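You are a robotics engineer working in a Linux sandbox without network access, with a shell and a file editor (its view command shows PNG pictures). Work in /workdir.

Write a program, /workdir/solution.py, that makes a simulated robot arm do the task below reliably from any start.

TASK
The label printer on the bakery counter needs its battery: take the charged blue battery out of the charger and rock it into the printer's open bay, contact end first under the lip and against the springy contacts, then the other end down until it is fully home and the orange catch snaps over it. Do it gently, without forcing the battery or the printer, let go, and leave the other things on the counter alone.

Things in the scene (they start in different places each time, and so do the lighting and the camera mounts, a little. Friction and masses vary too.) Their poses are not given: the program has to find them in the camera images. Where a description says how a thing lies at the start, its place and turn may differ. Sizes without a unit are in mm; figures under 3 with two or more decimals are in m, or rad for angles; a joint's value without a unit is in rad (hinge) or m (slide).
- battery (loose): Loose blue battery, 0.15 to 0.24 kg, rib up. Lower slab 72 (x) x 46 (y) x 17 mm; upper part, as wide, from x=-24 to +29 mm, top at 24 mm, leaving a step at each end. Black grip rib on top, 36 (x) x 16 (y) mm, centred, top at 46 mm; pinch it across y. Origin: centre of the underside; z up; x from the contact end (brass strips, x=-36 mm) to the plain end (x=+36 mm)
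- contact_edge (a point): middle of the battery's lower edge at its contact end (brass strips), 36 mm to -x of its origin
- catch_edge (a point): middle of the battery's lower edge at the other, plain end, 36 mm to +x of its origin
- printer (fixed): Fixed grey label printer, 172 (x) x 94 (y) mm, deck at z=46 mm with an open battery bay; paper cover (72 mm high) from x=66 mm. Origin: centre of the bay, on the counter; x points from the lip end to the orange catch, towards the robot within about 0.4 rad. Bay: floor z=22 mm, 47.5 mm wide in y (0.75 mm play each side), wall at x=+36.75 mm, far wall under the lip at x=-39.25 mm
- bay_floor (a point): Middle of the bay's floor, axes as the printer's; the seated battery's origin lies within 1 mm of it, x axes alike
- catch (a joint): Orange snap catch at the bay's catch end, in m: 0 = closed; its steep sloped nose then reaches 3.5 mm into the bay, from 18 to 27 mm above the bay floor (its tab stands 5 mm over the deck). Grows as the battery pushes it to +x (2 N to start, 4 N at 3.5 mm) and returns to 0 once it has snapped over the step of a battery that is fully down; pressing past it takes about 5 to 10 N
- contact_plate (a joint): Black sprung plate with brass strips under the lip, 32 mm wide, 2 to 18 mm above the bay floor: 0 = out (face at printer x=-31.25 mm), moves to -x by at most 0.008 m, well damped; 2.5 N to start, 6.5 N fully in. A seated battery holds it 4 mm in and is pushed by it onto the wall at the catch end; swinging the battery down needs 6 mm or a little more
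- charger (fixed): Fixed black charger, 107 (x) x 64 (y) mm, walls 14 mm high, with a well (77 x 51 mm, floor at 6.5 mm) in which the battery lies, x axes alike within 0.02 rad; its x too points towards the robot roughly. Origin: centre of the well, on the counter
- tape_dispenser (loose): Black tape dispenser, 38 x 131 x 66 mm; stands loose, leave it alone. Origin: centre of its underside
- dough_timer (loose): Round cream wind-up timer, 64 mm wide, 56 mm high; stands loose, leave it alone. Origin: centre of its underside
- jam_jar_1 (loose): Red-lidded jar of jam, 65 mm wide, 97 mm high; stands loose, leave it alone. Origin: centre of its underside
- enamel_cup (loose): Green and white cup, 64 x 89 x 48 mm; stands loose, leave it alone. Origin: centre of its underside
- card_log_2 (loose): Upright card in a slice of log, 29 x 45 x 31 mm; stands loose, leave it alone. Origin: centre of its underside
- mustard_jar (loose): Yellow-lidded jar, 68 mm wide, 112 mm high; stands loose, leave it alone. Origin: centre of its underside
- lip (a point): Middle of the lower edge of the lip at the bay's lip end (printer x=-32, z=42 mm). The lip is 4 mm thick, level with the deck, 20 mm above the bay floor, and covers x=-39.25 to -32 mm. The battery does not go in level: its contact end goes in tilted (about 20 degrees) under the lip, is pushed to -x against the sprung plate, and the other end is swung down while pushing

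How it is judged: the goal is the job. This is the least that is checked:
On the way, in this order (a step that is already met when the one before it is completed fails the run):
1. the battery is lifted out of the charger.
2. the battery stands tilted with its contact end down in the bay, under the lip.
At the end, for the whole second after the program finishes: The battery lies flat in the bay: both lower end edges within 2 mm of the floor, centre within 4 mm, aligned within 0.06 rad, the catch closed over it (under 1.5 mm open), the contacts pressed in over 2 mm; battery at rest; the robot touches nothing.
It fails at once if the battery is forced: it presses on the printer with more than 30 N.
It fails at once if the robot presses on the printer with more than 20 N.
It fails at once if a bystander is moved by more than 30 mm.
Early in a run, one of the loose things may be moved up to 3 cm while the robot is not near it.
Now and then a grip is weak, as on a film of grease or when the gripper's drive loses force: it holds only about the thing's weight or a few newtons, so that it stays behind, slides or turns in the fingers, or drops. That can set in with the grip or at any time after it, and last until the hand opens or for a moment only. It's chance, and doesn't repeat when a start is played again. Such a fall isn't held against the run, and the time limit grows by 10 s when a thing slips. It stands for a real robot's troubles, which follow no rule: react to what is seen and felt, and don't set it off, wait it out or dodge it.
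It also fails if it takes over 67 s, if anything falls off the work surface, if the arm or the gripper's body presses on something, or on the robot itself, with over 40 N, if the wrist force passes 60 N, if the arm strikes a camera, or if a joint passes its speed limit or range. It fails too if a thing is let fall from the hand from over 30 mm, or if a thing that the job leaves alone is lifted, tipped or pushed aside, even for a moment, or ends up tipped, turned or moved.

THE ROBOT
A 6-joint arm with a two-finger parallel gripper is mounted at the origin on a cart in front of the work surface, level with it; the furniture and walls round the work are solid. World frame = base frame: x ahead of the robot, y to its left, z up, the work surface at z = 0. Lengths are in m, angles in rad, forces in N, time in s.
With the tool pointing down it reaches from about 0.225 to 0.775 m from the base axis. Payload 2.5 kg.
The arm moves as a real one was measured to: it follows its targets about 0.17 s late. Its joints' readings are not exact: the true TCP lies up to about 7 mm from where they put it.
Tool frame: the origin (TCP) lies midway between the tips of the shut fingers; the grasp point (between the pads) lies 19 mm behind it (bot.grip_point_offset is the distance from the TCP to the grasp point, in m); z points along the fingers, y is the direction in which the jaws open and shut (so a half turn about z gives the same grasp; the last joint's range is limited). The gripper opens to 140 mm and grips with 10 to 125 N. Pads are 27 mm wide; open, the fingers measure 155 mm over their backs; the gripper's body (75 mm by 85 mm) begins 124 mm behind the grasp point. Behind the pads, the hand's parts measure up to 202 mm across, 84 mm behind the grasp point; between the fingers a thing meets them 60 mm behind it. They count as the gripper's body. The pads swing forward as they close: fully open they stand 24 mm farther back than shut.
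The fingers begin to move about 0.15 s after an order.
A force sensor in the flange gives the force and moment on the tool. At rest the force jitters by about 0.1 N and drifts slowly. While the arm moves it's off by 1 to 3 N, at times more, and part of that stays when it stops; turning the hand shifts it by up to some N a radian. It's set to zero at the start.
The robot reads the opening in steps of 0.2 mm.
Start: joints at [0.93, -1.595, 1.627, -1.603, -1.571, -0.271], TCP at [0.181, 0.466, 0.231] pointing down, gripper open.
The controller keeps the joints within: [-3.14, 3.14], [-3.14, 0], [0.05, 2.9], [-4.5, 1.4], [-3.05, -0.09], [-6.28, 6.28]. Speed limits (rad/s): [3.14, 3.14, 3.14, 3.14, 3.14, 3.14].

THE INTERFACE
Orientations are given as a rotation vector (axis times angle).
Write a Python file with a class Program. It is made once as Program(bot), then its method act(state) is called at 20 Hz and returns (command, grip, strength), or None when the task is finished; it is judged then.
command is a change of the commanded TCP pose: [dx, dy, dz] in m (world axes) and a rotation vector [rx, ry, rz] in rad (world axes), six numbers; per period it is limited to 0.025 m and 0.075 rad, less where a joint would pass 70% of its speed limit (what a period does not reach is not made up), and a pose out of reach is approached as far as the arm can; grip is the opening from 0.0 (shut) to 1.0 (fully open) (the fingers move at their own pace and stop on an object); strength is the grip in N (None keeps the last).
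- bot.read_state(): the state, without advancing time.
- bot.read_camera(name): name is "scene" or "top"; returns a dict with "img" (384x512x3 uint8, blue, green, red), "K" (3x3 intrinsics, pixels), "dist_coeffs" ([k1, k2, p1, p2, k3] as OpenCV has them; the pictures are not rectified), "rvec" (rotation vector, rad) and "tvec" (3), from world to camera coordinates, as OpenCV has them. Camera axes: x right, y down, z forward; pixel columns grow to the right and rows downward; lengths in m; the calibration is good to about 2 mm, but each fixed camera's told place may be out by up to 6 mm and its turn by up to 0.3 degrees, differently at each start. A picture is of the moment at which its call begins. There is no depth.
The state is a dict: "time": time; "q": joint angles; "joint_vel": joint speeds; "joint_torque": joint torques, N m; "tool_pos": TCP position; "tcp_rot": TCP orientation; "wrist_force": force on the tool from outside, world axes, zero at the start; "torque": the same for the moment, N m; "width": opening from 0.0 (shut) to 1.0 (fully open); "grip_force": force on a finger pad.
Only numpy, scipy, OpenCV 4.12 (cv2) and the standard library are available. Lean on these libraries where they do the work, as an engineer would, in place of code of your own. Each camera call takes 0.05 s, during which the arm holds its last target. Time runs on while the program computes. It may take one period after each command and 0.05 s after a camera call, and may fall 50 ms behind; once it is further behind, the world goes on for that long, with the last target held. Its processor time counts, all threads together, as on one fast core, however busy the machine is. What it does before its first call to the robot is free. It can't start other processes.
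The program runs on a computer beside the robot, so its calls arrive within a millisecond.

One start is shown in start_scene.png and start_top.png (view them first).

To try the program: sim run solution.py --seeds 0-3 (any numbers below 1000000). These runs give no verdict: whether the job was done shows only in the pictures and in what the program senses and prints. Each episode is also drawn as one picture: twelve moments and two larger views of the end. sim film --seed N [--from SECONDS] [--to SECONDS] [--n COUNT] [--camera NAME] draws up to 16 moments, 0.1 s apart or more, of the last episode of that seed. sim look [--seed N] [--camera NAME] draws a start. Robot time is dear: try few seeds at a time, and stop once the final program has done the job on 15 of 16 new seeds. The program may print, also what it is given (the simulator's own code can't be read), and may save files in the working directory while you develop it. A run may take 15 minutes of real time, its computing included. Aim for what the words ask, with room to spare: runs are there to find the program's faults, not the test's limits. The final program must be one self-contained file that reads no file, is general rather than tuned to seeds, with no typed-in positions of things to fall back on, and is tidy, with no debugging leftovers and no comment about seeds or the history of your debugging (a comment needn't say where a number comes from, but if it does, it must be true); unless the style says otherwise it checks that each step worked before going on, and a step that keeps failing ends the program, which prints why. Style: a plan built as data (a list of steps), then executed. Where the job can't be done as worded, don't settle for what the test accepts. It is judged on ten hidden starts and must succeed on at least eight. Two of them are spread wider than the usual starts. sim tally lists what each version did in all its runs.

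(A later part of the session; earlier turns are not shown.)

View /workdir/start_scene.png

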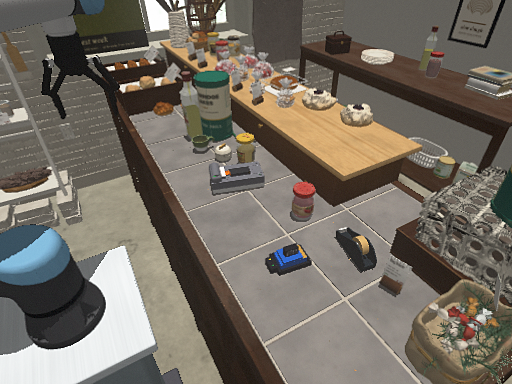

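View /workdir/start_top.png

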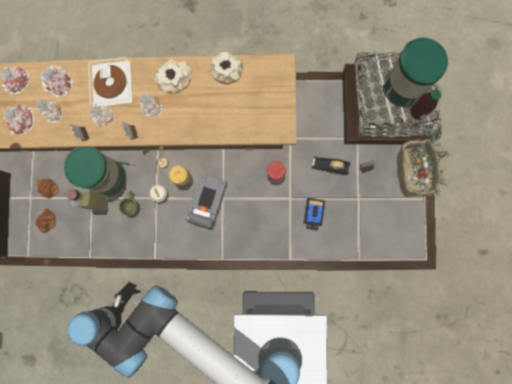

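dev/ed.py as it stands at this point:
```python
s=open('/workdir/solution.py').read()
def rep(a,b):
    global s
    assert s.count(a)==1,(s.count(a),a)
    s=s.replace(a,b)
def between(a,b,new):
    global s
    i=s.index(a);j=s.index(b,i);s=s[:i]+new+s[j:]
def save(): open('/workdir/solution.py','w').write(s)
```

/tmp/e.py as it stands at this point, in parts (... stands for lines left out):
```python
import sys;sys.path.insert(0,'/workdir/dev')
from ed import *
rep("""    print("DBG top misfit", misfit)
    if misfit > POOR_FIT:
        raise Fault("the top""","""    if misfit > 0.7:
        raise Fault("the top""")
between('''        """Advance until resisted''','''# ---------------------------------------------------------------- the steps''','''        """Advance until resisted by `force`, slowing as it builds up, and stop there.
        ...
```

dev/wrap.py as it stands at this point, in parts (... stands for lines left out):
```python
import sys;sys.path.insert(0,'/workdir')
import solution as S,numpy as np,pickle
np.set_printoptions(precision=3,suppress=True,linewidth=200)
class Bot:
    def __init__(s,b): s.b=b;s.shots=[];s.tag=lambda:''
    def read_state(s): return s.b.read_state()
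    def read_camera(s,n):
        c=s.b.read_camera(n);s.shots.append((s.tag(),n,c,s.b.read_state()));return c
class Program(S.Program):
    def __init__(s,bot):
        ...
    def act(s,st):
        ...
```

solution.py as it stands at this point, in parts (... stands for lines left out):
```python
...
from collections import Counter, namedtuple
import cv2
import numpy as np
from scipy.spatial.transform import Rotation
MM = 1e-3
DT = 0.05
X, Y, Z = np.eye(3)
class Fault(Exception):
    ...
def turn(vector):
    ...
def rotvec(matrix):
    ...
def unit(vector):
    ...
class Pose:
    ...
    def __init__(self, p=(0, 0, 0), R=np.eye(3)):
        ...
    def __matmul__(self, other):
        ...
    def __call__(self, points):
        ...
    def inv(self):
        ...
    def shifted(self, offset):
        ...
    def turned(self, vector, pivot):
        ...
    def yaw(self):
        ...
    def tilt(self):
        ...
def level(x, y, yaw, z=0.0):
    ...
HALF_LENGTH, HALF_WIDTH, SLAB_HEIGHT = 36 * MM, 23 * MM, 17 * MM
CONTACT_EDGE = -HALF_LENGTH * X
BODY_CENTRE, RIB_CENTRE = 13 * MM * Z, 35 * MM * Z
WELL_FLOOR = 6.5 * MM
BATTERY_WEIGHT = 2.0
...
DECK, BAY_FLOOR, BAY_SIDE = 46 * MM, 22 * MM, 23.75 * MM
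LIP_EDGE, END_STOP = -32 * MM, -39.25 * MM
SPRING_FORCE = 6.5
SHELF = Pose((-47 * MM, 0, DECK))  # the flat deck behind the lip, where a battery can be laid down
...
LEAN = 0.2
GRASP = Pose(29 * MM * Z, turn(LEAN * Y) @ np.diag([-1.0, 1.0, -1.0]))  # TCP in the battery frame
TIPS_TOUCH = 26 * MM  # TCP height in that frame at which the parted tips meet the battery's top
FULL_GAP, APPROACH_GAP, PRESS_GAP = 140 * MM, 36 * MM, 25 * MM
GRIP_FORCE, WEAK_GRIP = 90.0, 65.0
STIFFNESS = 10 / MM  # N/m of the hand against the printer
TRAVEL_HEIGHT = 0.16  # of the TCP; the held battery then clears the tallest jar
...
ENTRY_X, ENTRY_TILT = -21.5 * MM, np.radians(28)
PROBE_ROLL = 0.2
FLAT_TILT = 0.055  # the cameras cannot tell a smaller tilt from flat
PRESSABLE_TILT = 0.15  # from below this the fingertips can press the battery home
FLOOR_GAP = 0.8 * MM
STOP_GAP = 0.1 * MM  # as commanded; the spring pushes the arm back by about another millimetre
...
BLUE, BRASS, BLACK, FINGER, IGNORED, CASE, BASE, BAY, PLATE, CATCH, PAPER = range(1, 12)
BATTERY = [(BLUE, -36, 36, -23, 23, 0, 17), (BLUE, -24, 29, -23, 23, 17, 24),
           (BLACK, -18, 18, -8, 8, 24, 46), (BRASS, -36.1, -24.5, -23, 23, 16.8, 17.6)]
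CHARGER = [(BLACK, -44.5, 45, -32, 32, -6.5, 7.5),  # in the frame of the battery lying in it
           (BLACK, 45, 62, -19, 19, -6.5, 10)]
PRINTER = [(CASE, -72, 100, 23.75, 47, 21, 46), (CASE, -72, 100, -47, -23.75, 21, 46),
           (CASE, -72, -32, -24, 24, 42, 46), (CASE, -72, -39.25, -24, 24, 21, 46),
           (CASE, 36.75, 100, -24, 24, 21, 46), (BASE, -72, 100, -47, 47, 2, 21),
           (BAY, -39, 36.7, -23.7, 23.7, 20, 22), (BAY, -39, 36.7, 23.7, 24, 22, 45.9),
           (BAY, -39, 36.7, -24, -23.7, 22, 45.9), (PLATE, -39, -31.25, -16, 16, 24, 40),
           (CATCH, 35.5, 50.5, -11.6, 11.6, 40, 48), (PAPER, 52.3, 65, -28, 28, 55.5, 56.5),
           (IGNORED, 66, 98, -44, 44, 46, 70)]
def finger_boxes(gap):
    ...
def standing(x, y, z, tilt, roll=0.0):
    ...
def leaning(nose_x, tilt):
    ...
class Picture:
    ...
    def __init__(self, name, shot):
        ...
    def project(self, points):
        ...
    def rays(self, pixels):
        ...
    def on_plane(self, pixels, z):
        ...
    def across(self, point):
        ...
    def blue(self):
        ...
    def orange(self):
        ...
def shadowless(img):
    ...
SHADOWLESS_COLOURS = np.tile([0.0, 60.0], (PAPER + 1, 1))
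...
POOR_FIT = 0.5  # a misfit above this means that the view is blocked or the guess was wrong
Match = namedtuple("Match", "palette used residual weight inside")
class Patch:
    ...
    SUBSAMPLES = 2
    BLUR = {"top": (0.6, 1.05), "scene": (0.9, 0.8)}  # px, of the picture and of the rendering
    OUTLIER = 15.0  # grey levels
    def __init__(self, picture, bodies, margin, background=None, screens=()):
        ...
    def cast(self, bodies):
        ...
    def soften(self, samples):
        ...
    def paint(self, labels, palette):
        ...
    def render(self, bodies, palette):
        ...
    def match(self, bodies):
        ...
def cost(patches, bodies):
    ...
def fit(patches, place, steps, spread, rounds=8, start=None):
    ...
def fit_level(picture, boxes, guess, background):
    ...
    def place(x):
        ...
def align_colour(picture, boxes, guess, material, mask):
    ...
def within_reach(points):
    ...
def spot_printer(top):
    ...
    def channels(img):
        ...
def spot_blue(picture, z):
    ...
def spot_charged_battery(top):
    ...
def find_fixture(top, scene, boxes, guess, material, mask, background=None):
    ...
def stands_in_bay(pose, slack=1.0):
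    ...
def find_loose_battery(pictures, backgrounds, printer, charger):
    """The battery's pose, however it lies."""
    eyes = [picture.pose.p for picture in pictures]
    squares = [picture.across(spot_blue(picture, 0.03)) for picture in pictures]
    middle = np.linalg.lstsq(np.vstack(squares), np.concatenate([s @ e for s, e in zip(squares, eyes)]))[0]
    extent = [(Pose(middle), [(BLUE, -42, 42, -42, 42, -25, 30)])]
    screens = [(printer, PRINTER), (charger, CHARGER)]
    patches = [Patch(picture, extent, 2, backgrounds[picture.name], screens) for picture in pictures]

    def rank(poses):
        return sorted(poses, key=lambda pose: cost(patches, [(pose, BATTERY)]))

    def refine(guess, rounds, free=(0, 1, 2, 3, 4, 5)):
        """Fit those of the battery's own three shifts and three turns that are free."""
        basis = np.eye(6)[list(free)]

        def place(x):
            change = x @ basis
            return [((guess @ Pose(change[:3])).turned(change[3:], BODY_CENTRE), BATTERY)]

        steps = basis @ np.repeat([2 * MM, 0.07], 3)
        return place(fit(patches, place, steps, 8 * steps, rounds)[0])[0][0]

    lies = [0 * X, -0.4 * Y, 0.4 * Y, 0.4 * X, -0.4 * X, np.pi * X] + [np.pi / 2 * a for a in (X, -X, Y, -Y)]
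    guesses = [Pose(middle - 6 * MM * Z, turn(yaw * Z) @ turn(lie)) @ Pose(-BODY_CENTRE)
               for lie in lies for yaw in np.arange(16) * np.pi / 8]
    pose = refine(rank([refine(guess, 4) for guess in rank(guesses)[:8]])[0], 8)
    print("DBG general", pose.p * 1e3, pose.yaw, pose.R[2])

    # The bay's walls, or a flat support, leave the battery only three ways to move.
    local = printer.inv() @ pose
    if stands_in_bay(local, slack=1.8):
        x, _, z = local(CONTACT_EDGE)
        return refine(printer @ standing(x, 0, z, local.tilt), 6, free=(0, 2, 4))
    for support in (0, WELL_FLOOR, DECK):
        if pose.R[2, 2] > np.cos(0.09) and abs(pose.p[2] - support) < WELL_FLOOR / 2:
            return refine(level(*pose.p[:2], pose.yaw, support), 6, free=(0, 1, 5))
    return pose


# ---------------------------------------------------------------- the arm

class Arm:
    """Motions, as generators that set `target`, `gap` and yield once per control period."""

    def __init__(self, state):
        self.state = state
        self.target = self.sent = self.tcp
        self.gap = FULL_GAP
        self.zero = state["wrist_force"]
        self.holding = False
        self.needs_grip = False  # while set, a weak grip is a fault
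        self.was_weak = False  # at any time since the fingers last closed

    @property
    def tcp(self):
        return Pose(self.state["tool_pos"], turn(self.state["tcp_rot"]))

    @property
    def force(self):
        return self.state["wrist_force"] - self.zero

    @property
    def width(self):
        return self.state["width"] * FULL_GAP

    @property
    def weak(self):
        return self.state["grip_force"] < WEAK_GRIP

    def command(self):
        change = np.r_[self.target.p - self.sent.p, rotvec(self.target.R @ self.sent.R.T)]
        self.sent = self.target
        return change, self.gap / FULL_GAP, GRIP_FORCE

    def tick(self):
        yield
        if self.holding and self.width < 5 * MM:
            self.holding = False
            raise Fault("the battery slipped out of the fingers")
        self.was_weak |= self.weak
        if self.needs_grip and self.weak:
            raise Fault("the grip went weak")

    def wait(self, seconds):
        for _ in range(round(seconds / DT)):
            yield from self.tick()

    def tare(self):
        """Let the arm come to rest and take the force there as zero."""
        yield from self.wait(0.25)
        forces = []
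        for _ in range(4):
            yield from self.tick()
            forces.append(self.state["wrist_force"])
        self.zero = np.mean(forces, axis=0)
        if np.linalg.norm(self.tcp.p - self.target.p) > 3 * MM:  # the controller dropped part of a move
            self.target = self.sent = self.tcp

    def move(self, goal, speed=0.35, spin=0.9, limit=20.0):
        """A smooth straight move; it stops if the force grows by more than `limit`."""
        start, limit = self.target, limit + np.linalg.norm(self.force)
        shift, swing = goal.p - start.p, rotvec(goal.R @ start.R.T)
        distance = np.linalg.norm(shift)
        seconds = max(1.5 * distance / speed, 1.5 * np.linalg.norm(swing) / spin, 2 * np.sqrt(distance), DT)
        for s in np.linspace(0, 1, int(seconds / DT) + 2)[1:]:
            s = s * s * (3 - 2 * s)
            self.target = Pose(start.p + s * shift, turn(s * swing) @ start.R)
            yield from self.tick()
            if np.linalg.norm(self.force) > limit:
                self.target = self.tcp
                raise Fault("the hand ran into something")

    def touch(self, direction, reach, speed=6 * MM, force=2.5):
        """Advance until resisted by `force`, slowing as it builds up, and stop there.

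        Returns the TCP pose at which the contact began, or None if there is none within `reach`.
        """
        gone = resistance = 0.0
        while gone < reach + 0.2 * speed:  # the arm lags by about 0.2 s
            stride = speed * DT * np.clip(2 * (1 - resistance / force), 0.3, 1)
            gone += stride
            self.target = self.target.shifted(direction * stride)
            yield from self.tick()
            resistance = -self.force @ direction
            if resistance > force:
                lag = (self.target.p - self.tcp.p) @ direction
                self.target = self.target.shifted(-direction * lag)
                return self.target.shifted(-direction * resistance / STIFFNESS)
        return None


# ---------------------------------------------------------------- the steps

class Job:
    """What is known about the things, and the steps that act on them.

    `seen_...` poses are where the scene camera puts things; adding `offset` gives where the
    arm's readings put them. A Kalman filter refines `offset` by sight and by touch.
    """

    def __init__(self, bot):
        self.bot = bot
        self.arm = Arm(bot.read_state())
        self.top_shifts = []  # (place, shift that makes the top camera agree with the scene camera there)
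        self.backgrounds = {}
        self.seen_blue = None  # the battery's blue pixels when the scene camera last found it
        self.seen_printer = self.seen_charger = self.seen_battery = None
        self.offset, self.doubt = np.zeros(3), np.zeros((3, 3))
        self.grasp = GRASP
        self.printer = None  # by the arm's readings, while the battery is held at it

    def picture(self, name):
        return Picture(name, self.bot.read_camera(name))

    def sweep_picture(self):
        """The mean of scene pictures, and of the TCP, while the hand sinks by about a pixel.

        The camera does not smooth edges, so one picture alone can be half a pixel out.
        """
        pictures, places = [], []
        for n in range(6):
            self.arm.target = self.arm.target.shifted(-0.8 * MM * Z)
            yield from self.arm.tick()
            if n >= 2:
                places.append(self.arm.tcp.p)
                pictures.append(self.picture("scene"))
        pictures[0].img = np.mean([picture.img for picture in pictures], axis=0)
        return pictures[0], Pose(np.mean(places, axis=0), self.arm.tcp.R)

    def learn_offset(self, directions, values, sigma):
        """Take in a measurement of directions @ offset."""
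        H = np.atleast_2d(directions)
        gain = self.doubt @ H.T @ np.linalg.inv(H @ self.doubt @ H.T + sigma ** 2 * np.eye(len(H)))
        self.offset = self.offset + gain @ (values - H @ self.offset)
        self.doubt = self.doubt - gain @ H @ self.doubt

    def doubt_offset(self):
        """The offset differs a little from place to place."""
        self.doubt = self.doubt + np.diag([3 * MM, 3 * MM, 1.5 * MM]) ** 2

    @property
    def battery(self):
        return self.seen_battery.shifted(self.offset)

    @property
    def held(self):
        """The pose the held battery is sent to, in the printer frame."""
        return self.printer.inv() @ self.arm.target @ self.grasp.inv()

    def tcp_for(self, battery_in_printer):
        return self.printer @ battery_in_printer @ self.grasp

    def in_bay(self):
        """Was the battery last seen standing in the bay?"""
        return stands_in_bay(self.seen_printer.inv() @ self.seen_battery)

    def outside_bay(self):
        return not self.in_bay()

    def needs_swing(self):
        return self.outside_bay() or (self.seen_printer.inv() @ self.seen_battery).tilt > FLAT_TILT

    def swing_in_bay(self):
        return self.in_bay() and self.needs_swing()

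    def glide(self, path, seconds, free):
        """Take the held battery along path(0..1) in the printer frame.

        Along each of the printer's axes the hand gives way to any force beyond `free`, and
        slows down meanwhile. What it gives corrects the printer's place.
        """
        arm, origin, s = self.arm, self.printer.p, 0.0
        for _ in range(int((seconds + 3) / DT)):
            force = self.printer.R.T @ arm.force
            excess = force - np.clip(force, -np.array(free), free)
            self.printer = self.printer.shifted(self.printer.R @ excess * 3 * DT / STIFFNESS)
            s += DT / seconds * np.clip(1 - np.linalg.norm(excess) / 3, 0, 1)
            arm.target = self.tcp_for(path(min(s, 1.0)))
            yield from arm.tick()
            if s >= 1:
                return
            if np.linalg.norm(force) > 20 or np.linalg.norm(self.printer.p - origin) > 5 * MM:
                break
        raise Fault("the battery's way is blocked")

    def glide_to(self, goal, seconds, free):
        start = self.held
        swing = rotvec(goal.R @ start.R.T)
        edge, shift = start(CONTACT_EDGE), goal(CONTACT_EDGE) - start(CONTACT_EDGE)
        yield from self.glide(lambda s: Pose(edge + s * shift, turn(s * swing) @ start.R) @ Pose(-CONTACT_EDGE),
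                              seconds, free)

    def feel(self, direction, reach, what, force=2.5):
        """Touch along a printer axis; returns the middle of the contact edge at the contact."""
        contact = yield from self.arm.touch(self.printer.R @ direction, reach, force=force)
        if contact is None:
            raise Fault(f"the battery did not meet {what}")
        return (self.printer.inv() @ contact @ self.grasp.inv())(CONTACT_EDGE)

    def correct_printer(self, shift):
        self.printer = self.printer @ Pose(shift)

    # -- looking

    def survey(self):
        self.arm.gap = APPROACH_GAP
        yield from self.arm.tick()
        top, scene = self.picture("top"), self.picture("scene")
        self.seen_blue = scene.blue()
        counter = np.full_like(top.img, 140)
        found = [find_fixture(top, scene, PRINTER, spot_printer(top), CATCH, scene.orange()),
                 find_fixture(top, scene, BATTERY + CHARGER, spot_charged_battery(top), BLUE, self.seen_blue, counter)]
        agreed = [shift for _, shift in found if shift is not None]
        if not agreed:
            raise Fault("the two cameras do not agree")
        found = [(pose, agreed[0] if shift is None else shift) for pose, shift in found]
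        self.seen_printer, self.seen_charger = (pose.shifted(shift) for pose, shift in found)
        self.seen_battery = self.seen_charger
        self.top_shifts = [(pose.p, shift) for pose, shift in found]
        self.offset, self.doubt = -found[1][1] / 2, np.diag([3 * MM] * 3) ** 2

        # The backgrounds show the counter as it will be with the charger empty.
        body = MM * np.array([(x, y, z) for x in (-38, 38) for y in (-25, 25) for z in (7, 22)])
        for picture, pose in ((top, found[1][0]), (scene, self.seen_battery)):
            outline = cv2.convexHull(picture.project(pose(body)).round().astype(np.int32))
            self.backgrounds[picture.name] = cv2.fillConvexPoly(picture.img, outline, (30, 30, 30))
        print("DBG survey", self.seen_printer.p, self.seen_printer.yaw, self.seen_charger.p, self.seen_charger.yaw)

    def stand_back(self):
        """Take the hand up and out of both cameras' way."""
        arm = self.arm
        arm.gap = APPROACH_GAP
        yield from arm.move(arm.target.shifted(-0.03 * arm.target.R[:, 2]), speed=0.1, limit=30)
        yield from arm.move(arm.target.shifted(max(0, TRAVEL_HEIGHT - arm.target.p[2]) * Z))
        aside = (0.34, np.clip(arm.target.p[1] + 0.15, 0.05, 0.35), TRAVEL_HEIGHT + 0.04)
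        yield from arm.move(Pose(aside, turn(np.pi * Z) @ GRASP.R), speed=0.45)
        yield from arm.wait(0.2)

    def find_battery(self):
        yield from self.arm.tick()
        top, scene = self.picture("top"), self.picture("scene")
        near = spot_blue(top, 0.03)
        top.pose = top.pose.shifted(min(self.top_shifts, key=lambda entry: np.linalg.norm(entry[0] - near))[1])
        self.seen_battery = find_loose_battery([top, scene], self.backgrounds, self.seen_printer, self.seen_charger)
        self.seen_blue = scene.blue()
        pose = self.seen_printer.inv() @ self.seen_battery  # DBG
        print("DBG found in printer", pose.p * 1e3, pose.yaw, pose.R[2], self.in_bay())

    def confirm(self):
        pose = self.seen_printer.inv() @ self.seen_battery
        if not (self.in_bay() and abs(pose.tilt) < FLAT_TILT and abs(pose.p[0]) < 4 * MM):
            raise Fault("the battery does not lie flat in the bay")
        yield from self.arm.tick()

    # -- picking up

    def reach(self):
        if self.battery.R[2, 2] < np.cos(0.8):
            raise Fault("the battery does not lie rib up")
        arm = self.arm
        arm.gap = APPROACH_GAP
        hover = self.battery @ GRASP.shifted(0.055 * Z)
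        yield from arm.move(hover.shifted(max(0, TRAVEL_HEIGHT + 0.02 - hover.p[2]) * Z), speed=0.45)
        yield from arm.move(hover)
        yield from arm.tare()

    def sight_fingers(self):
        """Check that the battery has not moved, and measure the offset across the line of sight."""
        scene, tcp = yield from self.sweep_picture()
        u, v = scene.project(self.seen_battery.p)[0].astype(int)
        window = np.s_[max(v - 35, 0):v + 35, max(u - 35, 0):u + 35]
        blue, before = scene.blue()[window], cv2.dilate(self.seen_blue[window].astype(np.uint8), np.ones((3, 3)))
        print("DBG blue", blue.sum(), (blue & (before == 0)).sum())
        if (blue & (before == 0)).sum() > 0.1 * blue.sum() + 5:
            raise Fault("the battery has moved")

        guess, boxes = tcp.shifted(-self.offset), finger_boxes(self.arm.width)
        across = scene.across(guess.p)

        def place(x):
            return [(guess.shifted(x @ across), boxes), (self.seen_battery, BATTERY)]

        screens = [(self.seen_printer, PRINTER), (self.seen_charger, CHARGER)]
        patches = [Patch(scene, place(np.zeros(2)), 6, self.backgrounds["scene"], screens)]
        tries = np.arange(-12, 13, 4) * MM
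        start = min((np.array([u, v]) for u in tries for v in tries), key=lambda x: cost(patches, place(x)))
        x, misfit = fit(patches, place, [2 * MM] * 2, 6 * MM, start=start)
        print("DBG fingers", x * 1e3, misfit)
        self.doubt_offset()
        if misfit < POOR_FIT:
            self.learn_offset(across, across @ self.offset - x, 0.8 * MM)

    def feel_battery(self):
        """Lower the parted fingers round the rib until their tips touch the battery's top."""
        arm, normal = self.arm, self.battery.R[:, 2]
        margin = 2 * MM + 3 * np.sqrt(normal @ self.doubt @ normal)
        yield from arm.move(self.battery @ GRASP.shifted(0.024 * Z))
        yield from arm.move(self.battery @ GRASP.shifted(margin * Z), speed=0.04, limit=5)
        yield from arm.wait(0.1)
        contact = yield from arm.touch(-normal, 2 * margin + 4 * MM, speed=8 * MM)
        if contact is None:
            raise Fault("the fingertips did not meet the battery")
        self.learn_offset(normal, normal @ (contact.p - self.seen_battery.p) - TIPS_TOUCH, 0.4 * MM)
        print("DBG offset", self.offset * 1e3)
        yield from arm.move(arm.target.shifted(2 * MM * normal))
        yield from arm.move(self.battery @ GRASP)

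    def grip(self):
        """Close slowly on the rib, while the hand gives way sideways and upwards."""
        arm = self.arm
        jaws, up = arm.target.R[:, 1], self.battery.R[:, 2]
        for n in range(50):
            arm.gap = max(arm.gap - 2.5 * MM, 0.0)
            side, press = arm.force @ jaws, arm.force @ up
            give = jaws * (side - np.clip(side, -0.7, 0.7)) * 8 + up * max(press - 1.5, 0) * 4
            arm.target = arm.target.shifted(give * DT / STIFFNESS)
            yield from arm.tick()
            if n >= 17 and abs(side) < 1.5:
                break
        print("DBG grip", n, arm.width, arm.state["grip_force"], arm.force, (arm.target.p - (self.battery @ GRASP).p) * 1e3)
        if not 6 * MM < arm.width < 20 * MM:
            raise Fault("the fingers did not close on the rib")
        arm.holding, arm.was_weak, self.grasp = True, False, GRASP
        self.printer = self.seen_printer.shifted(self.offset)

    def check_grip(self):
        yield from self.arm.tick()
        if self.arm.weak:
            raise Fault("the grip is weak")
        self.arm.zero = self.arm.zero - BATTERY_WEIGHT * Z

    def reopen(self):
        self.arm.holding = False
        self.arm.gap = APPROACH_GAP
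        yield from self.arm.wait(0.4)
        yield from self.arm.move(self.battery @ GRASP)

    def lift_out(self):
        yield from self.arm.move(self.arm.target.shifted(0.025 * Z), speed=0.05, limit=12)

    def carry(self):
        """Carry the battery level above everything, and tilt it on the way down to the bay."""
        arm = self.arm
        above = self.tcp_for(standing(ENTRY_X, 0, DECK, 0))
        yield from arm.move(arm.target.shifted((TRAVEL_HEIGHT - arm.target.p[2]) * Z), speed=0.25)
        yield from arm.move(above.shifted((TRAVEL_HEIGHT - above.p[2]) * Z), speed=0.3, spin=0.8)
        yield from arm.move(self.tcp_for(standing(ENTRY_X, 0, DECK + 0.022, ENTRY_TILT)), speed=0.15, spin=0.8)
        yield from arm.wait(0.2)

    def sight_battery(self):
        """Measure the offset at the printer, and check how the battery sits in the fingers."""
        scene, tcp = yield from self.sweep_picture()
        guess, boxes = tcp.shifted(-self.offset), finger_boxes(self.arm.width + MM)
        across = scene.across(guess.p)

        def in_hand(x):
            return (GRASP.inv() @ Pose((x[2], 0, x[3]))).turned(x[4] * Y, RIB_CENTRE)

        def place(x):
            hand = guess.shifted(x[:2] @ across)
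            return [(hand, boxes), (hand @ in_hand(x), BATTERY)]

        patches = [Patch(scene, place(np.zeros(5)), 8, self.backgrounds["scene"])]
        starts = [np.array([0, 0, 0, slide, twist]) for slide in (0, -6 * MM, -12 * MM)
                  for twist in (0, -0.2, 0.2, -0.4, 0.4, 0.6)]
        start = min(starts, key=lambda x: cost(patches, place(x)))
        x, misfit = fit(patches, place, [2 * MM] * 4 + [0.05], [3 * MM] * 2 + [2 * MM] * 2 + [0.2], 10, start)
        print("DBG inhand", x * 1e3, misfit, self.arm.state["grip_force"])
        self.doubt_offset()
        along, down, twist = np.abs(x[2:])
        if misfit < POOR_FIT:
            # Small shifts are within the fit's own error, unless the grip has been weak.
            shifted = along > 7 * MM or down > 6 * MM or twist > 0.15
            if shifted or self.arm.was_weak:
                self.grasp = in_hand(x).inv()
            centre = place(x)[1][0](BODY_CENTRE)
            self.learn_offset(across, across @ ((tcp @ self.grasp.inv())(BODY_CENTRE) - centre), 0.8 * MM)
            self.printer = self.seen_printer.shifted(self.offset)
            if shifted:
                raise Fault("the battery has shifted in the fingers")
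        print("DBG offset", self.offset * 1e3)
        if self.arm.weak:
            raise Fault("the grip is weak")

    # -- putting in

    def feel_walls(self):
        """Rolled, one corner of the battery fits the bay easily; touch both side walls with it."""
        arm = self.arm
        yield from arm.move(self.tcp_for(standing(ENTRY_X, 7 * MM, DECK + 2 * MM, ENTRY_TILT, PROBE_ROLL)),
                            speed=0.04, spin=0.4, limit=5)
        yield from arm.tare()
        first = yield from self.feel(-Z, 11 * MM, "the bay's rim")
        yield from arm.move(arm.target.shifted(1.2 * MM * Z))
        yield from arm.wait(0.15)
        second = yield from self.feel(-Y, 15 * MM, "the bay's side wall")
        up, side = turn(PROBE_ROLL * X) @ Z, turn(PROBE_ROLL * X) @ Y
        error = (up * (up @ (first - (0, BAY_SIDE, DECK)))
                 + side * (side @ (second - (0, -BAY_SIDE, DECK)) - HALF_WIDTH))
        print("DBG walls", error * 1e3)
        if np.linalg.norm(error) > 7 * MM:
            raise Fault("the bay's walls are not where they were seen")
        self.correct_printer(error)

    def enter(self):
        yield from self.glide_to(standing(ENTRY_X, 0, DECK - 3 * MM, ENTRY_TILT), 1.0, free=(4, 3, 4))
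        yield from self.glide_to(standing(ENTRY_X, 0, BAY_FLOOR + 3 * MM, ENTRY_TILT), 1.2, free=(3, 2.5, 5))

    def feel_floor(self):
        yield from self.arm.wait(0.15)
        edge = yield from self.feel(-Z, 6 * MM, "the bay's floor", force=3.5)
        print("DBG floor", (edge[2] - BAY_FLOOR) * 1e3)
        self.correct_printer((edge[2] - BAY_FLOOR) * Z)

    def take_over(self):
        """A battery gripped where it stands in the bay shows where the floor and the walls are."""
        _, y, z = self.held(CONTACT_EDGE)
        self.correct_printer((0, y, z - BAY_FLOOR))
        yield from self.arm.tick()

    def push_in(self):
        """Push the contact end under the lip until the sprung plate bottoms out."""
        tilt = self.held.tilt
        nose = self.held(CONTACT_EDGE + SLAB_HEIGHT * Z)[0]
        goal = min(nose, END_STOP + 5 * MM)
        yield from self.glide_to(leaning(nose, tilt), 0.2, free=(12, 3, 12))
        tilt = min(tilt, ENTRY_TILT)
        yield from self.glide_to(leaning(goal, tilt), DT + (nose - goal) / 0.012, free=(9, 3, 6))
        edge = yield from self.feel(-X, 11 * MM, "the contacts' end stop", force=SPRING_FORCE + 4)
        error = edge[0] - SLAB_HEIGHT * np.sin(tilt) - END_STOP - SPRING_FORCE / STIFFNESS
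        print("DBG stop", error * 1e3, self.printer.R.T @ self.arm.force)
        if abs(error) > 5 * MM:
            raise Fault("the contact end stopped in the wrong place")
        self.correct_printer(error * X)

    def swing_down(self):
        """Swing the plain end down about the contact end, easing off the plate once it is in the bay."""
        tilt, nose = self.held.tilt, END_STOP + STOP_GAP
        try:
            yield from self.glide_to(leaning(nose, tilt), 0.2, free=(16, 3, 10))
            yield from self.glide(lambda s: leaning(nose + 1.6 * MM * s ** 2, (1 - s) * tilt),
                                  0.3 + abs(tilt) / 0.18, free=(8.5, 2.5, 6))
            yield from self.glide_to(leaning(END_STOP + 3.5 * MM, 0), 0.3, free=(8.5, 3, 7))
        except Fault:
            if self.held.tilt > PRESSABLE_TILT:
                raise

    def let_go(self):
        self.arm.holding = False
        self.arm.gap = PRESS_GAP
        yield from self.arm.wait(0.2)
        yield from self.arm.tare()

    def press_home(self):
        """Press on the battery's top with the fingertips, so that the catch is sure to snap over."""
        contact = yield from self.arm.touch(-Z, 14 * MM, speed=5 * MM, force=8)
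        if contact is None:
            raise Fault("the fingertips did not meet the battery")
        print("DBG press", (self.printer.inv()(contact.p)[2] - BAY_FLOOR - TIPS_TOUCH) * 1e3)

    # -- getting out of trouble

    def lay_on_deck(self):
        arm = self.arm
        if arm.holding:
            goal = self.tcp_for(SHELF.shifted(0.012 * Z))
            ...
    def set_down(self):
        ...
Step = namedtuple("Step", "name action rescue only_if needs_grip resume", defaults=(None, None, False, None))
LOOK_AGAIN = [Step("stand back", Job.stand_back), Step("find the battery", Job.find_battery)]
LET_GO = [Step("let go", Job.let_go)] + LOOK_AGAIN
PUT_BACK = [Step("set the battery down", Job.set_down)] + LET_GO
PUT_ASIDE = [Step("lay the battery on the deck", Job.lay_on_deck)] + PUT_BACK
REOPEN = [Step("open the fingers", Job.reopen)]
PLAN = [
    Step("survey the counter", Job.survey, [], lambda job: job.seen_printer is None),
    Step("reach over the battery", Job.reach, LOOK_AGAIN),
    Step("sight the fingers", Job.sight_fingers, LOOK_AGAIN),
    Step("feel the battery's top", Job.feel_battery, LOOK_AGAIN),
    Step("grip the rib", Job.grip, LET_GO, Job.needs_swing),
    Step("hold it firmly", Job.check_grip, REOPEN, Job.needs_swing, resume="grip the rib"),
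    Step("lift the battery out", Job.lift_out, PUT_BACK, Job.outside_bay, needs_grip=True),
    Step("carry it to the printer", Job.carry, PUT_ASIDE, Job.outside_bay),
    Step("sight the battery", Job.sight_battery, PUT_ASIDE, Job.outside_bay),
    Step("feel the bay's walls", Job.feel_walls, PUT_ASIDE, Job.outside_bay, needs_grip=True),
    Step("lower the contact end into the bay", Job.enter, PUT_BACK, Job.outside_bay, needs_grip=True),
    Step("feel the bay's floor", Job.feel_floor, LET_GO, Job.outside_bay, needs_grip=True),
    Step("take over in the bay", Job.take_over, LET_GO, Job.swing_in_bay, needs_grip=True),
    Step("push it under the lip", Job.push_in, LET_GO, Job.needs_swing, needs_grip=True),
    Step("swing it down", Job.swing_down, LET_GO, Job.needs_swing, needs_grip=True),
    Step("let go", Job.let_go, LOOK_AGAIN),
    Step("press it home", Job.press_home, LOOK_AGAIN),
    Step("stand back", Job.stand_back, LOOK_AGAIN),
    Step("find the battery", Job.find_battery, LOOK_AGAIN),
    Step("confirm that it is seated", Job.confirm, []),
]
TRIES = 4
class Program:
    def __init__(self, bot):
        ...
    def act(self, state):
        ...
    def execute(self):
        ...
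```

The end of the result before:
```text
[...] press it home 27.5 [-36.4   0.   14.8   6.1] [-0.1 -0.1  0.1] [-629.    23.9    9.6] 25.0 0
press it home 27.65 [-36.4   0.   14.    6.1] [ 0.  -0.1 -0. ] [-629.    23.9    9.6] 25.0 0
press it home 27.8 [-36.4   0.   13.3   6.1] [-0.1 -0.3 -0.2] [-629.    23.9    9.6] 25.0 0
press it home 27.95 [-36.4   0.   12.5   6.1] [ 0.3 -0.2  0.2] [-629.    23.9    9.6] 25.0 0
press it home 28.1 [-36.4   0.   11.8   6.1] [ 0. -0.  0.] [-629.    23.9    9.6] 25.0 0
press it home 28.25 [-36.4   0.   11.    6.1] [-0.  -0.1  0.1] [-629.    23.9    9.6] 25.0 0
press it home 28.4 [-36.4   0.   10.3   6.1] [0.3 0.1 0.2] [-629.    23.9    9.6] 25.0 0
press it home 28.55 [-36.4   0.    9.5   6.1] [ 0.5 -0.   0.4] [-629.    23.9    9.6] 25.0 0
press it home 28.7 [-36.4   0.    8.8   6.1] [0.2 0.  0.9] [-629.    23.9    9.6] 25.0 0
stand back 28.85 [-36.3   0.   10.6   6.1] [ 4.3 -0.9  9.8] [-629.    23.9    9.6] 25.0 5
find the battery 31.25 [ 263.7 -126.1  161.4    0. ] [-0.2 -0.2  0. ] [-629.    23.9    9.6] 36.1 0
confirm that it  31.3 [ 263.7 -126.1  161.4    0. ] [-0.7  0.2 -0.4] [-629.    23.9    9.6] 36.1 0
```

```bash
cd /workdir; cat > /tmp/e.py <<'E'
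import sys;sys.path.insert(0,'/workdir/dev')
from ed import *
between('        contact = yield from self.arm.touch(-Z, 14','    # -- getting out','''        for reach, speed, force in ((18 * MM, 4 * MM, 2.5), (8 * MM, 1.5 * MM, 7)):
            if (yield from self.arm.touch(-Z, reach, speed, force)) is None:
                raise Fault("the fingertips did not meet the battery")

''')
rep('''        self.was_weak = False  # at any time since the fingers last closed
''','''        self.firm_grip = GRIP_FORCE  # the pad force when the grip was checked
        self.may_have_slipped = False  # the pad force has strayed from that since
''')
rep("self.was_weak |= self.weak\n",'self.may_have_slipped |= abs(self.state["grip_force"] - self.firm_grip) > 3\n')
rep("arm.holding, arm.was_weak, self.grasp = True, False, GRASP","arm.holding, self.grasp = True, GRASP")
rep('''        yield from self.arm.tick()
        if self.arm.weak:
            raise Fault("the grip is weak")
        self.arm.zero = self.arm.zero - BATTERY_WEIGHT * Z
''','''        arm = self.arm
        yield from arm.tick()
        if arm.weak:
            raise Fault("the grip is weak")
        arm.firm_grip, arm.may_have_slipped = arm.state["grip_force"], False
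        arm.zero = arm.zero - BATTERY_WEIGHT * Z
''')
rep("self.arm.was_weak","self.arm.may_have_slipped")
rep("Small shifts are within the fit's own error, unless the grip has been weak.","Small shifts are put down to the fit's own error, unless the pad force has wavered.")
save()
E
python3 /tmp/e.py; cp solution.py dev/full.py; sed -i 's/import solution as S/import full as S/; s#/workdir.)$#/workdir/dev'"'"')#' dev/wrap.py; head -2 dev/wrap.py; sed -i 's#/workdir/solution.py#/workdir/dev/full.py#g' dev/ed.py; grep -v DBG dev/full.py > solution.py; python3 -m pyflakes solution.py; awk 'length>115' solution.py; sed -n '/^# -* the arm/,$p' solution.py
```

```text
import sys;sys.path.insert(0,'/workdir/dev')
import full as S,numpy as np,pickle
                 find_fixture(top, scene, BATTERY + CHARGER, spot_charged_battery(top), BLUE, self.seen_blue, counter)]
        self.seen_battery = find_loose_battery([top, scene], self.backgrounds, self.seen_printer, self.seen_charger)
# ---------------------------------------------------------------- the arm

class Arm:
    """Motions, as generators that set `target`, `gap` and yield once per control period."""

    def __init__(self, state):
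        self.state = state
        self.target = self.sent = self.tcp
        self.gap = FULL_GAP
        self.zero = state["wrist_force"]
        self.holding = False
        self.needs_grip = False  # while set, a weak grip is a fault
        self.firm_grip = GRIP_FORCE  # the pad force when the grip was checked
        self.may_have_slipped = False  # the pad force has strayed from that since

    @property
    def tcp(self):
        return Pose(self.state["tool_pos"], turn(self.state["tcp_rot"]))

    @property
    def force(self):
        return self.state["wrist_force"] - self.zero

    @property
    def width(self):
        return self.state["width"] * FULL_GAP

    @property
    def weak(self):
        return self.state["grip_force"] < WEAK_GRIP

    def command(self):
        change = np.r_[self.target.p - self.sent.p, rotvec(self.target.R @ self.sent.R.T)]
        self.sent = self.target
        return change, self.gap / FULL_GAP, GRIP_FORCE

    def tick(self):
        yield
        if self.holding and self.width < 5 * MM:
            self.holding = False
            raise Fault("the battery slipped out of the fingers")
        self.may_have_slipped |= abs(self.state["grip_force"] - self.firm_grip) > 3
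        if self.needs_grip and self.weak:
            raise Fault("the grip went weak")

    def wait(self, seconds):
        for _ in range(round(seconds / DT)):
            yield from self.tick()

    def tare(self):
        """Let the arm come to rest and take the force there as zero."""
        yield from self.wait(0.25)
        forces = []
        for _ in range(4):
            yield from self.tick()
            forces.append(self.state["wrist_force"])
        self.zero = np.mean(forces, axis=0)
        if np.linalg.norm(self.tcp.p - self.target.p) > 3 * MM:  # the controller dropped part of a move
            self.target = self.sent = self.tcp

    def move(self, goal, speed=0.35, spin=0.9, limit=20.0):
        """A smooth straight move; it stops if the force grows by more than `limit`."""
        start, limit = self.target, limit + np.linalg.norm(self.force)
        shift, swing = goal.p - start.p, rotvec(goal.R @ start.R.T)
        distance = np.linalg.norm(shift)
        seconds = max(1.5 * distance / speed, 1.5 * np.linalg.norm(swing) / spin, 2 * np.sqrt(distance), DT)
        for s in np.linspace(0, 1, int(seconds / DT) + 2)[1:]:
            s = s * s * (3 - 2 * s)
            self.target = Pose(start.p + s * shift, turn(s * swing) @ start.R)
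            yield from self.tick()
            if np.linalg.norm(self.force) > limit:
                self.target = self.tcp
                raise Fault("the hand ran into something")

    def touch(self, direction, reach, speed=6 * MM, force=2.5):
        """Advance until resisted by `force`, slowing as it builds up, and stop there.

        Returns the TCP pose at which the contact began, or None if there is none within `reach`.
        """
        gone = resistance = 0.0
        while gone < reach + 0.2 * speed:  # the arm lags by about 0.2 s
            stride = speed * DT * np.clip(2 * (1 - resistance / force), 0.3, 1)
            gone += stride
            self.target = self.target.shifted(direction * stride)
            yield from self.tick()
            resistance = -self.force @ direction
            if resistance > force:
                lag = (self.target.p - self.tcp.p) @ direction
                self.target = self.target.shifted(-direction * lag)
                return self.target.shifted(-direction * resistance / STIFFNESS)
        return None


# ---------------------------------------------------------------- the steps

class Job:
    """What is known about the things, and the steps that act on them.

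    `seen_...` poses are where the scene camera puts things; adding `offset` gives where the
    arm's readings put them. A Kalman filter refines `offset` by sight and by touch.
    """

    def __init__(self, bot):
        self.bot = bot
        self.arm = Arm(bot.read_state())
        self.top_shifts = []  # (place, shift that makes the top camera agree with the scene camera there)
        self.backgrounds = {}
        self.seen_blue = None  # the battery's blue pixels when the scene camera last found it
        self.seen_printer = self.seen_charger = self.seen_battery = None
        self.offset, self.doubt = np.zeros(3), np.zeros((3, 3))
        self.grasp = GRASP
        self.printer = None  # by the arm's readings, while the battery is held at it

    def picture(self, name):
        return Picture(name, self.bot.read_camera(name))

    def sweep_picture(self):
        """The mean of scene pictures, and of the TCP, while the hand sinks by about a pixel.

        The camera does not smooth edges, so one picture alone can be half a pixel out.
        """
        pictures, places = [], []
        for n in range(6):
            self.arm.target = self.arm.target.shifted(-0.8 * MM * Z)
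            yield from self.arm.tick()
            if n >= 2:
                places.append(self.arm.tcp.p)
                pictures.append(self.picture("scene"))
        pictures[0].img = np.mean([picture.img for picture in pictures], axis=0)
        return pictures[0], Pose(np.mean(places, axis=0), self.arm.tcp.R)

    def learn_offset(self, directions, values, sigma):
        """Take in a measurement of directions @ offset."""
        H = np.atleast_2d(directions)
        gain = self.doubt @ H.T @ np.linalg.inv(H @ self.doubt @ H.T + sigma ** 2 * np.eye(len(H)))
        self.offset = self.offset + gain @ (values - H @ self.offset)
        self.doubt = self.doubt - gain @ H @ self.doubt

    def doubt_offset(self):
        """The offset differs a little from place to place."""
        self.doubt = self.doubt + np.diag([3 * MM, 3 * MM, 1.5 * MM]) ** 2

    @property
    def battery(self):
        return self.seen_battery.shifted(self.offset)

    @property
    def held(self):
        """The pose the held battery is sent to, in the printer frame."""
        return self.printer.inv() @ self.arm.target @ self.grasp.inv()

    def tcp_for(self, battery_in_printer):
        return self.printer @ battery_in_printer @ self.grasp

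    def in_bay(self):
        """Was the battery last seen standing in the bay?"""
        return stands_in_bay(self.seen_printer.inv() @ self.seen_battery)

    def outside_bay(self):
        return not self.in_bay()

    def needs_swing(self):
        return self.outside_bay() or (self.seen_printer.inv() @ self.seen_battery).tilt > FLAT_TILT

    def swing_in_bay(self):
        return self.in_bay() and self.needs_swing()

    def glide(self, path, seconds, free):
        """Take the held battery along path(0..1) in the printer frame.

        Along each of the printer's axes the hand gives way to any force beyond `free`, and
        slows down meanwhile. What it gives corrects the printer's place.
        """
        arm, origin, s = self.arm, self.printer.p, 0.0
        for _ in range(int((seconds + 3) / DT)):
            force = self.printer.R.T @ arm.force
            excess = force - np.clip(force, -np.array(free), free)
            self.printer = self.printer.shifted(self.printer.R @ excess * 3 * DT / STIFFNESS)
            s += DT / seconds * np.clip(1 - np.linalg.norm(excess) / 3, 0, 1)
            arm.target = self.tcp_for(path(min(s, 1.0)))
            yield from arm.tick()
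            if s >= 1:
                return
            if np.linalg.norm(force) > 20 or np.linalg.norm(self.printer.p - origin) > 5 * MM:
                break
        raise Fault("the battery's way is blocked")

    def glide_to(self, goal, seconds, free):
        start = self.held
        swing = rotvec(goal.R @ start.R.T)
        edge, shift = start(CONTACT_EDGE), goal(CONTACT_EDGE) - start(CONTACT_EDGE)
        yield from self.glide(lambda s: Pose(edge + s * shift, turn(s * swing) @ start.R) @ Pose(-CONTACT_EDGE),
                              seconds, free)

    def feel(self, direction, reach, what, force=2.5):
        """Touch along a printer axis; returns the middle of the contact edge at the contact."""
        contact = yield from self.arm.touch(self.printer.R @ direction, reach, force=force)
        if contact is None:
            raise Fault(f"the battery did not meet {what}")
        return (self.printer.inv() @ contact @ self.grasp.inv())(CONTACT_EDGE)

    def correct_printer(self, shift):
        self.printer = self.printer @ Pose(shift)

    # -- looking

    def survey(self):
        self.arm.gap = APPROACH_GAP
        yield from self.arm.tick()
        top, scene = self.picture("top"), self.picture("scene")
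        self.seen_blue = scene.blue()
        counter = np.full_like(top.img, 140)
        found = [find_fixture(top, scene, PRINTER, spot_printer(top), CATCH, scene.orange()),
                 find_fixture(top, scene, BATTERY + CHARGER, spot_charged_battery(top), BLUE, self.seen_blue, counter)]
        agreed = [shift for _, shift in found if shift is not None]
        if not agreed:
            raise Fault("the two cameras do not agree")
        found = [(pose, agreed[0] if shift is None else shift) for pose, shift in found]
        self.seen_printer, self.seen_charger = (pose.shifted(shift) for pose, shift in found)
        self.seen_battery = self.seen_charger
        self.top_shifts = [(pose.p, shift) for pose, shift in found]
        self.offset, self.doubt = -found[1][1] / 2, np.diag([3 * MM] * 3) ** 2

        # The backgrounds show the counter as it will be with the charger empty.
        body = MM * np.array([(x, y, z) for x in (-38, 38) for y in (-25, 25) for z in (7, 22)])
        for picture, pose in ((top, found[1][0]), (scene, self.seen_battery)):
            outline = cv2.convexHull(picture.project(pose(body)).round().astype(np.int32))
            self.backgrounds[picture.name] = cv2.fillConvexPoly(picture.img, outline, (30, 30, 30))

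    def stand_back(self):
        """Take the hand up and out of both cameras' way."""
        arm = self.arm
        arm.gap = APPROACH_GAP
        yield from arm.move(arm.target.shifted(-0.03 * arm.target.R[:, 2]), speed=0.1, limit=30)
        yield from arm.move(arm.target.shifted(max(0, TRAVEL_HEIGHT - arm.target.p[2]) * Z))
        aside = (0.34, np.clip(arm.target.p[1] + 0.15, 0.05, 0.35), TRAVEL_HEIGHT + 0.04)
        yield from arm.move(Pose(aside, turn(np.pi * Z) @ GRASP.R), speed=0.45)
        yield from arm.wait(0.2)

    def find_battery(self):
        yield from self.arm.tick()
        top, scene = self.picture("top"), self.picture("scene")
        near = spot_blue(top, 0.03)
        top.pose = top.pose.shifted(min(self.top_shifts, key=lambda entry: np.linalg.norm(entry[0] - near))[1])
        self.seen_battery = find_loose_battery([top, scene], self.backgrounds, self.seen_printer, self.seen_charger)
        self.seen_blue = scene.blue()

    def confirm(self):
        pose = self.seen_printer.inv() @ self.seen_battery
        if not (self.in_bay() and abs(pose.tilt) < FLAT_TILT and abs(pose.p[0]) < 4 * MM):
            raise Fault("the battery does not lie flat in the bay")
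        yield from self.arm.tick()

    # -- picking up

    def reach(self):
        if self.battery.R[2, 2] < np.cos(0.8):
            raise Fault("the battery does not lie rib up")
        arm = self.arm
        arm.gap = APPROACH_GAP
        hover = self.battery @ GRASP.shifted(0.055 * Z)
        yield from arm.move(hover.shifted(max(0, TRAVEL_HEIGHT + 0.02 - hover.p[2]) * Z), speed=0.45)
        yield from arm.move(hover)
        yield from arm.tare()

    def sight_fingers(self):
        """Check that the battery has not moved, and measure the offset across the line of sight."""
        scene, tcp = yield from self.sweep_picture()
        u, v = scene.project(self.seen_battery.p)[0].astype(int)
        window = np.s_[max(v - 35, 0):v + 35, max(u - 35, 0):u + 35]
        blue, before = scene.blue()[window], cv2.dilate(self.seen_blue[window].astype(np.uint8), np.ones((3, 3)))
        if (blue & (before == 0)).sum() > 0.1 * blue.sum() + 5:
            raise Fault("the battery has moved")

        guess, boxes = tcp.shifted(-self.offset), finger_boxes(self.arm.width)
        across = scene.across(guess.p)

        def place(x):
            return [(guess.shifted(x @ across), boxes), (self.seen_battery, BATTERY)]

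        screens = [(self.seen_printer, PRINTER), (self.seen_charger, CHARGER)]
        patches = [Patch(scene, place(np.zeros(2)), 6, self.backgrounds["scene"], screens)]
        tries = np.arange(-12, 13, 4) * MM
        start = min((np.array([u, v]) for u in tries for v in tries), key=lambda x: cost(patches, place(x)))
        x, misfit = fit(patches, place, [2 * MM] * 2, 6 * MM, start=start)
        self.doubt_offset()
        if misfit < POOR_FIT:
            self.learn_offset(across, across @ self.offset - x, 0.8 * MM)

    def feel_battery(self):
        """Lower the parted fingers round the rib until their tips touch the battery's top."""
        arm, normal = self.arm, self.battery.R[:, 2]
        margin = 2 * MM + 3 * np.sqrt(normal @ self.doubt @ normal)
        yield from arm.move(self.battery @ GRASP.shifted(0.024 * Z))
        yield from arm.move(self.battery @ GRASP.shifted(margin * Z), speed=0.04, limit=5)
        yield from arm.wait(0.1)
        contact = yield from arm.touch(-normal, 2 * margin + 4 * MM, speed=8 * MM)
        if contact is None:
            raise Fault("the fingertips did not meet the battery")
        self.learn_offset(normal, normal @ (contact.p - self.seen_battery.p) - TIPS_TOUCH, 0.4 * MM)
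        yield from arm.move(arm.target.shifted(2 * MM * normal))
        yield from arm.move(self.battery @ GRASP)

    def grip(self):
        """Close slowly on the rib, while the hand gives way sideways and upwards."""
        arm = self.arm
        jaws, up = arm.target.R[:, 1], self.battery.R[:, 2]
        for n in range(50):
            arm.gap = max(arm.gap - 2.5 * MM, 0.0)
            side, press = arm.force @ jaws, arm.force @ up
            give = jaws * (side - np.clip(side, -0.7, 0.7)) * 8 + up * max(press - 1.5, 0) * 4
            arm.target = arm.target.shifted(give * DT / STIFFNESS)
            yield from arm.tick()
            if n >= 17 and abs(side) < 1.5:
                break
        if not 6 * MM < arm.width < 20 * MM:
            raise Fault("the fingers did not close on the rib")
        arm.holding, self.grasp = True, GRASP
        self.printer = self.seen_printer.shifted(self.offset)

    def check_grip(self):
        arm = self.arm
        yield from arm.tick()
        if arm.weak:
            raise Fault("the grip is weak")
        arm.firm_grip, arm.may_have_slipped = arm.state["grip_force"], False
        arm.zero = arm.zero - BATTERY_WEIGHT * Z

    def reopen(self):
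        self.arm.holding = False
        self.arm.gap = APPROACH_GAP
        yield from self.arm.wait(0.4)
        yield from self.arm.move(self.battery @ GRASP)

    def lift_out(self):
        yield from self.arm.move(self.arm.target.shifted(0.025 * Z), speed=0.05, limit=12)

    def carry(self):
        """Carry the battery level above everything, and tilt it on the way down to the bay."""
        arm = self.arm
        above = self.tcp_for(standing(ENTRY_X, 0, DECK, 0))
        yield from arm.move(arm.target.shifted((TRAVEL_HEIGHT - arm.target.p[2]) * Z), speed=0.25)
        yield from arm.move(above.shifted((TRAVEL_HEIGHT - above.p[2]) * Z), speed=0.3, spin=0.8)
        yield from arm.move(self.tcp_for(standing(ENTRY_X, 0, DECK + 0.022, ENTRY_TILT)), speed=0.15, spin=0.8)
        yield from arm.wait(0.2)

    def sight_battery(self):
        """Measure the offset at the printer, and check how the battery sits in the fingers."""
        scene, tcp = yield from self.sweep_picture()
        guess, boxes = tcp.shifted(-self.offset), finger_boxes(self.arm.width + MM)
        across = scene.across(guess.p)

        def in_hand(x):
            return (GRASP.inv() @ Pose((x[2], 0, x[3]))).turned(x[4] * Y, RIB_CENTRE)

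        def place(x):
            hand = guess.shifted(x[:2] @ across)
            return [(hand, boxes), (hand @ in_hand(x), BATTERY)]

        patches = [Patch(scene, place(np.zeros(5)), 8, self.backgrounds["scene"])]
        starts = [np.array([0, 0, 0, slide, twist]) for slide in (0, -6 * MM, -12 * MM)
                  for twist in (0, -0.2, 0.2, -0.4, 0.4, 0.6)]
        start = min(starts, key=lambda x: cost(patches, place(x)))
        x, misfit = fit(patches, place, [2 * MM] * 4 + [0.05], [3 * MM] * 2 + [2 * MM] * 2 + [0.2], 10, start)
        self.doubt_offset()
        along, down, twist = np.abs(x[2:])
        if misfit < POOR_FIT:
            # Small shifts are put down to the fit's own error, unless the pad force has wavered.
            shifted = along > 7 * MM or down > 6 * MM or twist > 0.15
            if shifted or self.arm.may_have_slipped:
                self.grasp = in_hand(x).inv()
            centre = place(x)[1][0](BODY_CENTRE)
            self.learn_offset(across, across @ ((tcp @ self.grasp.inv())(BODY_CENTRE) - centre), 0.8 * MM)
            self.printer = self.seen_printer.shifted(self.offset)
            if shifted:
                raise Fault("the battery has shifted in the fingers")
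        if self.arm.weak:
            raise Fault("the grip is weak")

    # -- putting in

    def feel_walls(self):
        """Rolled, one corner of the battery fits the bay easily; touch both side walls with it."""
        arm = self.arm
        yield from arm.move(self.tcp_for(standing(ENTRY_X, 7 * MM, DECK + 2 * MM, ENTRY_TILT, PROBE_ROLL)),
                            speed=0.04, spin=0.4, limit=5)
        yield from arm.tare()
        first = yield from self.feel(-Z, 11 * MM, "the bay's rim")
        yield from arm.move(arm.target.shifted(1.2 * MM * Z))
        yield from arm.wait(0.15)
        second = yield from self.feel(-Y, 15 * MM, "the bay's side wall")
        up, side = turn(PROBE_ROLL * X) @ Z, turn(PROBE_ROLL * X) @ Y
        error = (up * (up @ (first - (0, BAY_SIDE, DECK)))
                 + side * (side @ (second - (0, -BAY_SIDE, DECK)) - HALF_WIDTH))
        if np.linalg.norm(error) > 7 * MM:
            raise Fault("the bay's walls are not where they were seen")
        self.correct_printer(error)

    def enter(self):
        yield from self.glide_to(standing(ENTRY_X, 0, DECK - 3 * MM, ENTRY_TILT), 1.0, free=(4, 3, 4))
        yield from self.glide_to(standing(ENTRY_X, 0, BAY_FLOOR + 3 * MM, ENTRY_TILT), 1.2, free=(3, 2.5, 5))

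    def feel_floor(self):
        yield from self.arm.wait(0.15)
        edge = yield from self.feel(-Z, 6 * MM, "the bay's floor", force=3.5)
        self.correct_printer((edge[2] - BAY_FLOOR) * Z)

    def take_over(self):
        """A battery gripped where it stands in the bay shows where the floor and the walls are."""
        _, y, z = self.held(CONTACT_EDGE)
        self.correct_printer((0, y, z - BAY_FLOOR))
        yield from self.arm.tick()

    def push_in(self):
        """Push the contact end under the lip until the sprung plate bottoms out."""
        tilt = self.held.tilt
        nose = self.held(CONTACT_EDGE + SLAB_HEIGHT * Z)[0]
        goal = min(nose, END_STOP + 5 * MM)
        yield from self.glide_to(leaning(nose, tilt), 0.2, free=(12, 3, 12))
        tilt = min(tilt, ENTRY_TILT)
        yield from self.glide_to(leaning(goal, tilt), DT + (nose - goal) / 0.012, free=(9, 3, 6))
        edge = yield from self.feel(-X, 11 * MM, "the contacts' end stop", force=SPRING_FORCE + 4)
        error = edge[0] - SLAB_HEIGHT * np.sin(tilt) - END_STOP - SPRING_FORCE / STIFFNESS
        if abs(error) > 5 * MM:
            raise Fault("the contact end stopped in the wrong place")
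        self.correct_printer(error * X)

    def swing_down(self):
        """Swing the plain end down about the contact end, easing off the plate once it is in the bay."""
        tilt, nose = self.held.tilt, END_STOP + STOP_GAP
        try:
            yield from self.glide_to(leaning(nose, tilt), 0.2, free=(16, 3, 10))
            yield from self.glide(lambda s: leaning(nose + 1.6 * MM * s ** 2, (1 - s) * tilt),
                                  0.3 + abs(tilt) / 0.18, free=(8.5, 2.5, 6))
            yield from self.glide_to(leaning(END_STOP + 3.5 * MM, 0), 0.3, free=(8.5, 3, 7))
        except Fault:
            if self.held.tilt > PRESSABLE_TILT:
                raise

    def let_go(self):
        self.arm.holding = False
        self.arm.gap = PRESS_GAP
        yield from self.arm.wait(0.2)
        yield from self.arm.tare()

    def press_home(self):
        """Press on the battery's top with the fingertips, so that the catch is sure to snap over."""
        for reach, speed, force in ((18 * MM, 4 * MM, 2.5), (8 * MM, 1.5 * MM, 7)):
            if (yield from self.arm.touch(-Z, reach, speed, force)) is None:
                raise Fault("the fingertips did not meet the battery")

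    # -- getting out of trouble

    def lay_on_deck(self):
        arm = self.arm
        if arm.holding:
            goal = self.tcp_for(SHELF.shifted(0.012 * Z))
            start = arm.target.shifted(max(0, goal.p[2] + 0.012 - arm.target.p[2]) * Z)
            yield from arm.move(start, speed=0.1)
            yield from arm.move(goal.shifted((start.p[2] - goal.p[2]) * Z), speed=0.25)
            yield from arm.move(goal, speed=0.1, limit=6)

    def set_down(self):
        if self.arm.holding:
            yield from self.arm.tare()
            yield from self.arm.touch(-Z, 0.04, speed=12 * MM, force=3.5)


# ---------------------------------------------------------------- the plan

# If a step fails, its `rescue` steps are taken, and the plan goes on from the step named in
# `resume`, or else starts over. A step is skipped while its `only_if` does not hold. One that
# `needs_grip` fails as soon as the grip goes weak.
Step = namedtuple("Step", "name action rescue only_if needs_grip resume", defaults=(None, None, False, None))

LOOK_AGAIN = [Step("stand back", Job.stand_back), Step("find the battery", Job.find_battery)]
LET_GO = [Step("let go", Job.let_go)] + LOOK_AGAIN
PUT_BACK = [Step("set the battery down", Job.set_down)] + LET_GO
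PUT_ASIDE = [Step("lay the battery on the deck", Job.lay_on_deck)] + PUT_BACK
REOPEN = [Step("open the fingers", Job.reopen)]

PLAN = [
    Step("survey the counter", Job.survey, [], lambda job: job.seen_printer is None),
    Step("reach over the battery", Job.reach, LOOK_AGAIN),
    Step("sight the fingers", Job.sight_fingers, LOOK_AGAIN),
    Step("feel the battery's top", Job.feel_battery, LOOK_AGAIN),
    Step("grip the rib", Job.grip, LET_GO, Job.needs_swing),
    Step("hold it firmly", Job.check_grip, REOPEN, Job.needs_swing, resume="grip the rib"),
    Step("lift the battery out", Job.lift_out, PUT_BACK, Job.outside_bay, needs_grip=True),
    Step("carry it to the printer", Job.carry, PUT_ASIDE, Job.outside_bay),
    Step("sight the battery", Job.sight_battery, PUT_ASIDE, Job.outside_bay),
    Step("feel the bay's walls", Job.feel_walls, PUT_ASIDE, Job.outside_bay, needs_grip=True),
    Step("lower the contact end into the bay", Job.enter, PUT_BACK, Job.outside_bay, needs_grip=True),
    Step("feel the bay's floor", Job.feel_floor, LET_GO, Job.outside_bay, needs_grip=True),
    Step("take over in the bay", Job.take_over, LET_GO, Job.swing_in_bay, needs_grip=True),
    Step("push it under the lip", Job.push_in, LET_GO, Job.needs_swing, needs_grip=True),
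    Step("swing it down", Job.swing_down, LET_GO, Job.needs_swing, needs_grip=True),
    Step("let go", Job.let_go, LOOK_AGAIN),
    Step("press it home", Job.press_home, LOOK_AGAIN),
    Step("stand back", Job.stand_back, LOOK_AGAIN),
    Step("find the battery", Job.find_battery, LOOK_AGAIN),
    Step("confirm that it is seated", Job.confirm, []),
]
TRIES = 4


class Program:
    def __init__(self, bot):
        self.job = Job(bot)
        self.routine = self.execute()

    def act(self, state):
        self.job.arm.state = state
        try:
            next(self.routine)
        except StopIteration:
            return None
        return self.job.arm.command()

    def execute(self):
        """Work through the plan; after a fault, take that step's rescue and start over."""
        agenda, failures = list(PLAN), Counter()
        while agenda:
            step = agenda.pop(0)
            if step.only_if and not step.only_if(self.job):
                continue
            self.job.arm.needs_grip = step.needs_grip
            try:
                yield from step.action(self.job)
            except Fault as fault:
                failures[step.name] += 1
                print(f"{self.job.arm.state['time']:.1f} s: could not {step.name}: {fault}")
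                if failures[step.name] >= TRIES:
                    print(f"Giving up after {TRIES} tries.")
                    return
                resume = [entry.name for entry in PLAN].index(step.resume) if step.resume else 0
                agenda = (LET_GO if step.rescue is None else step.rescue) + PLAN[resume:]
        print("The battery is seated.")
```

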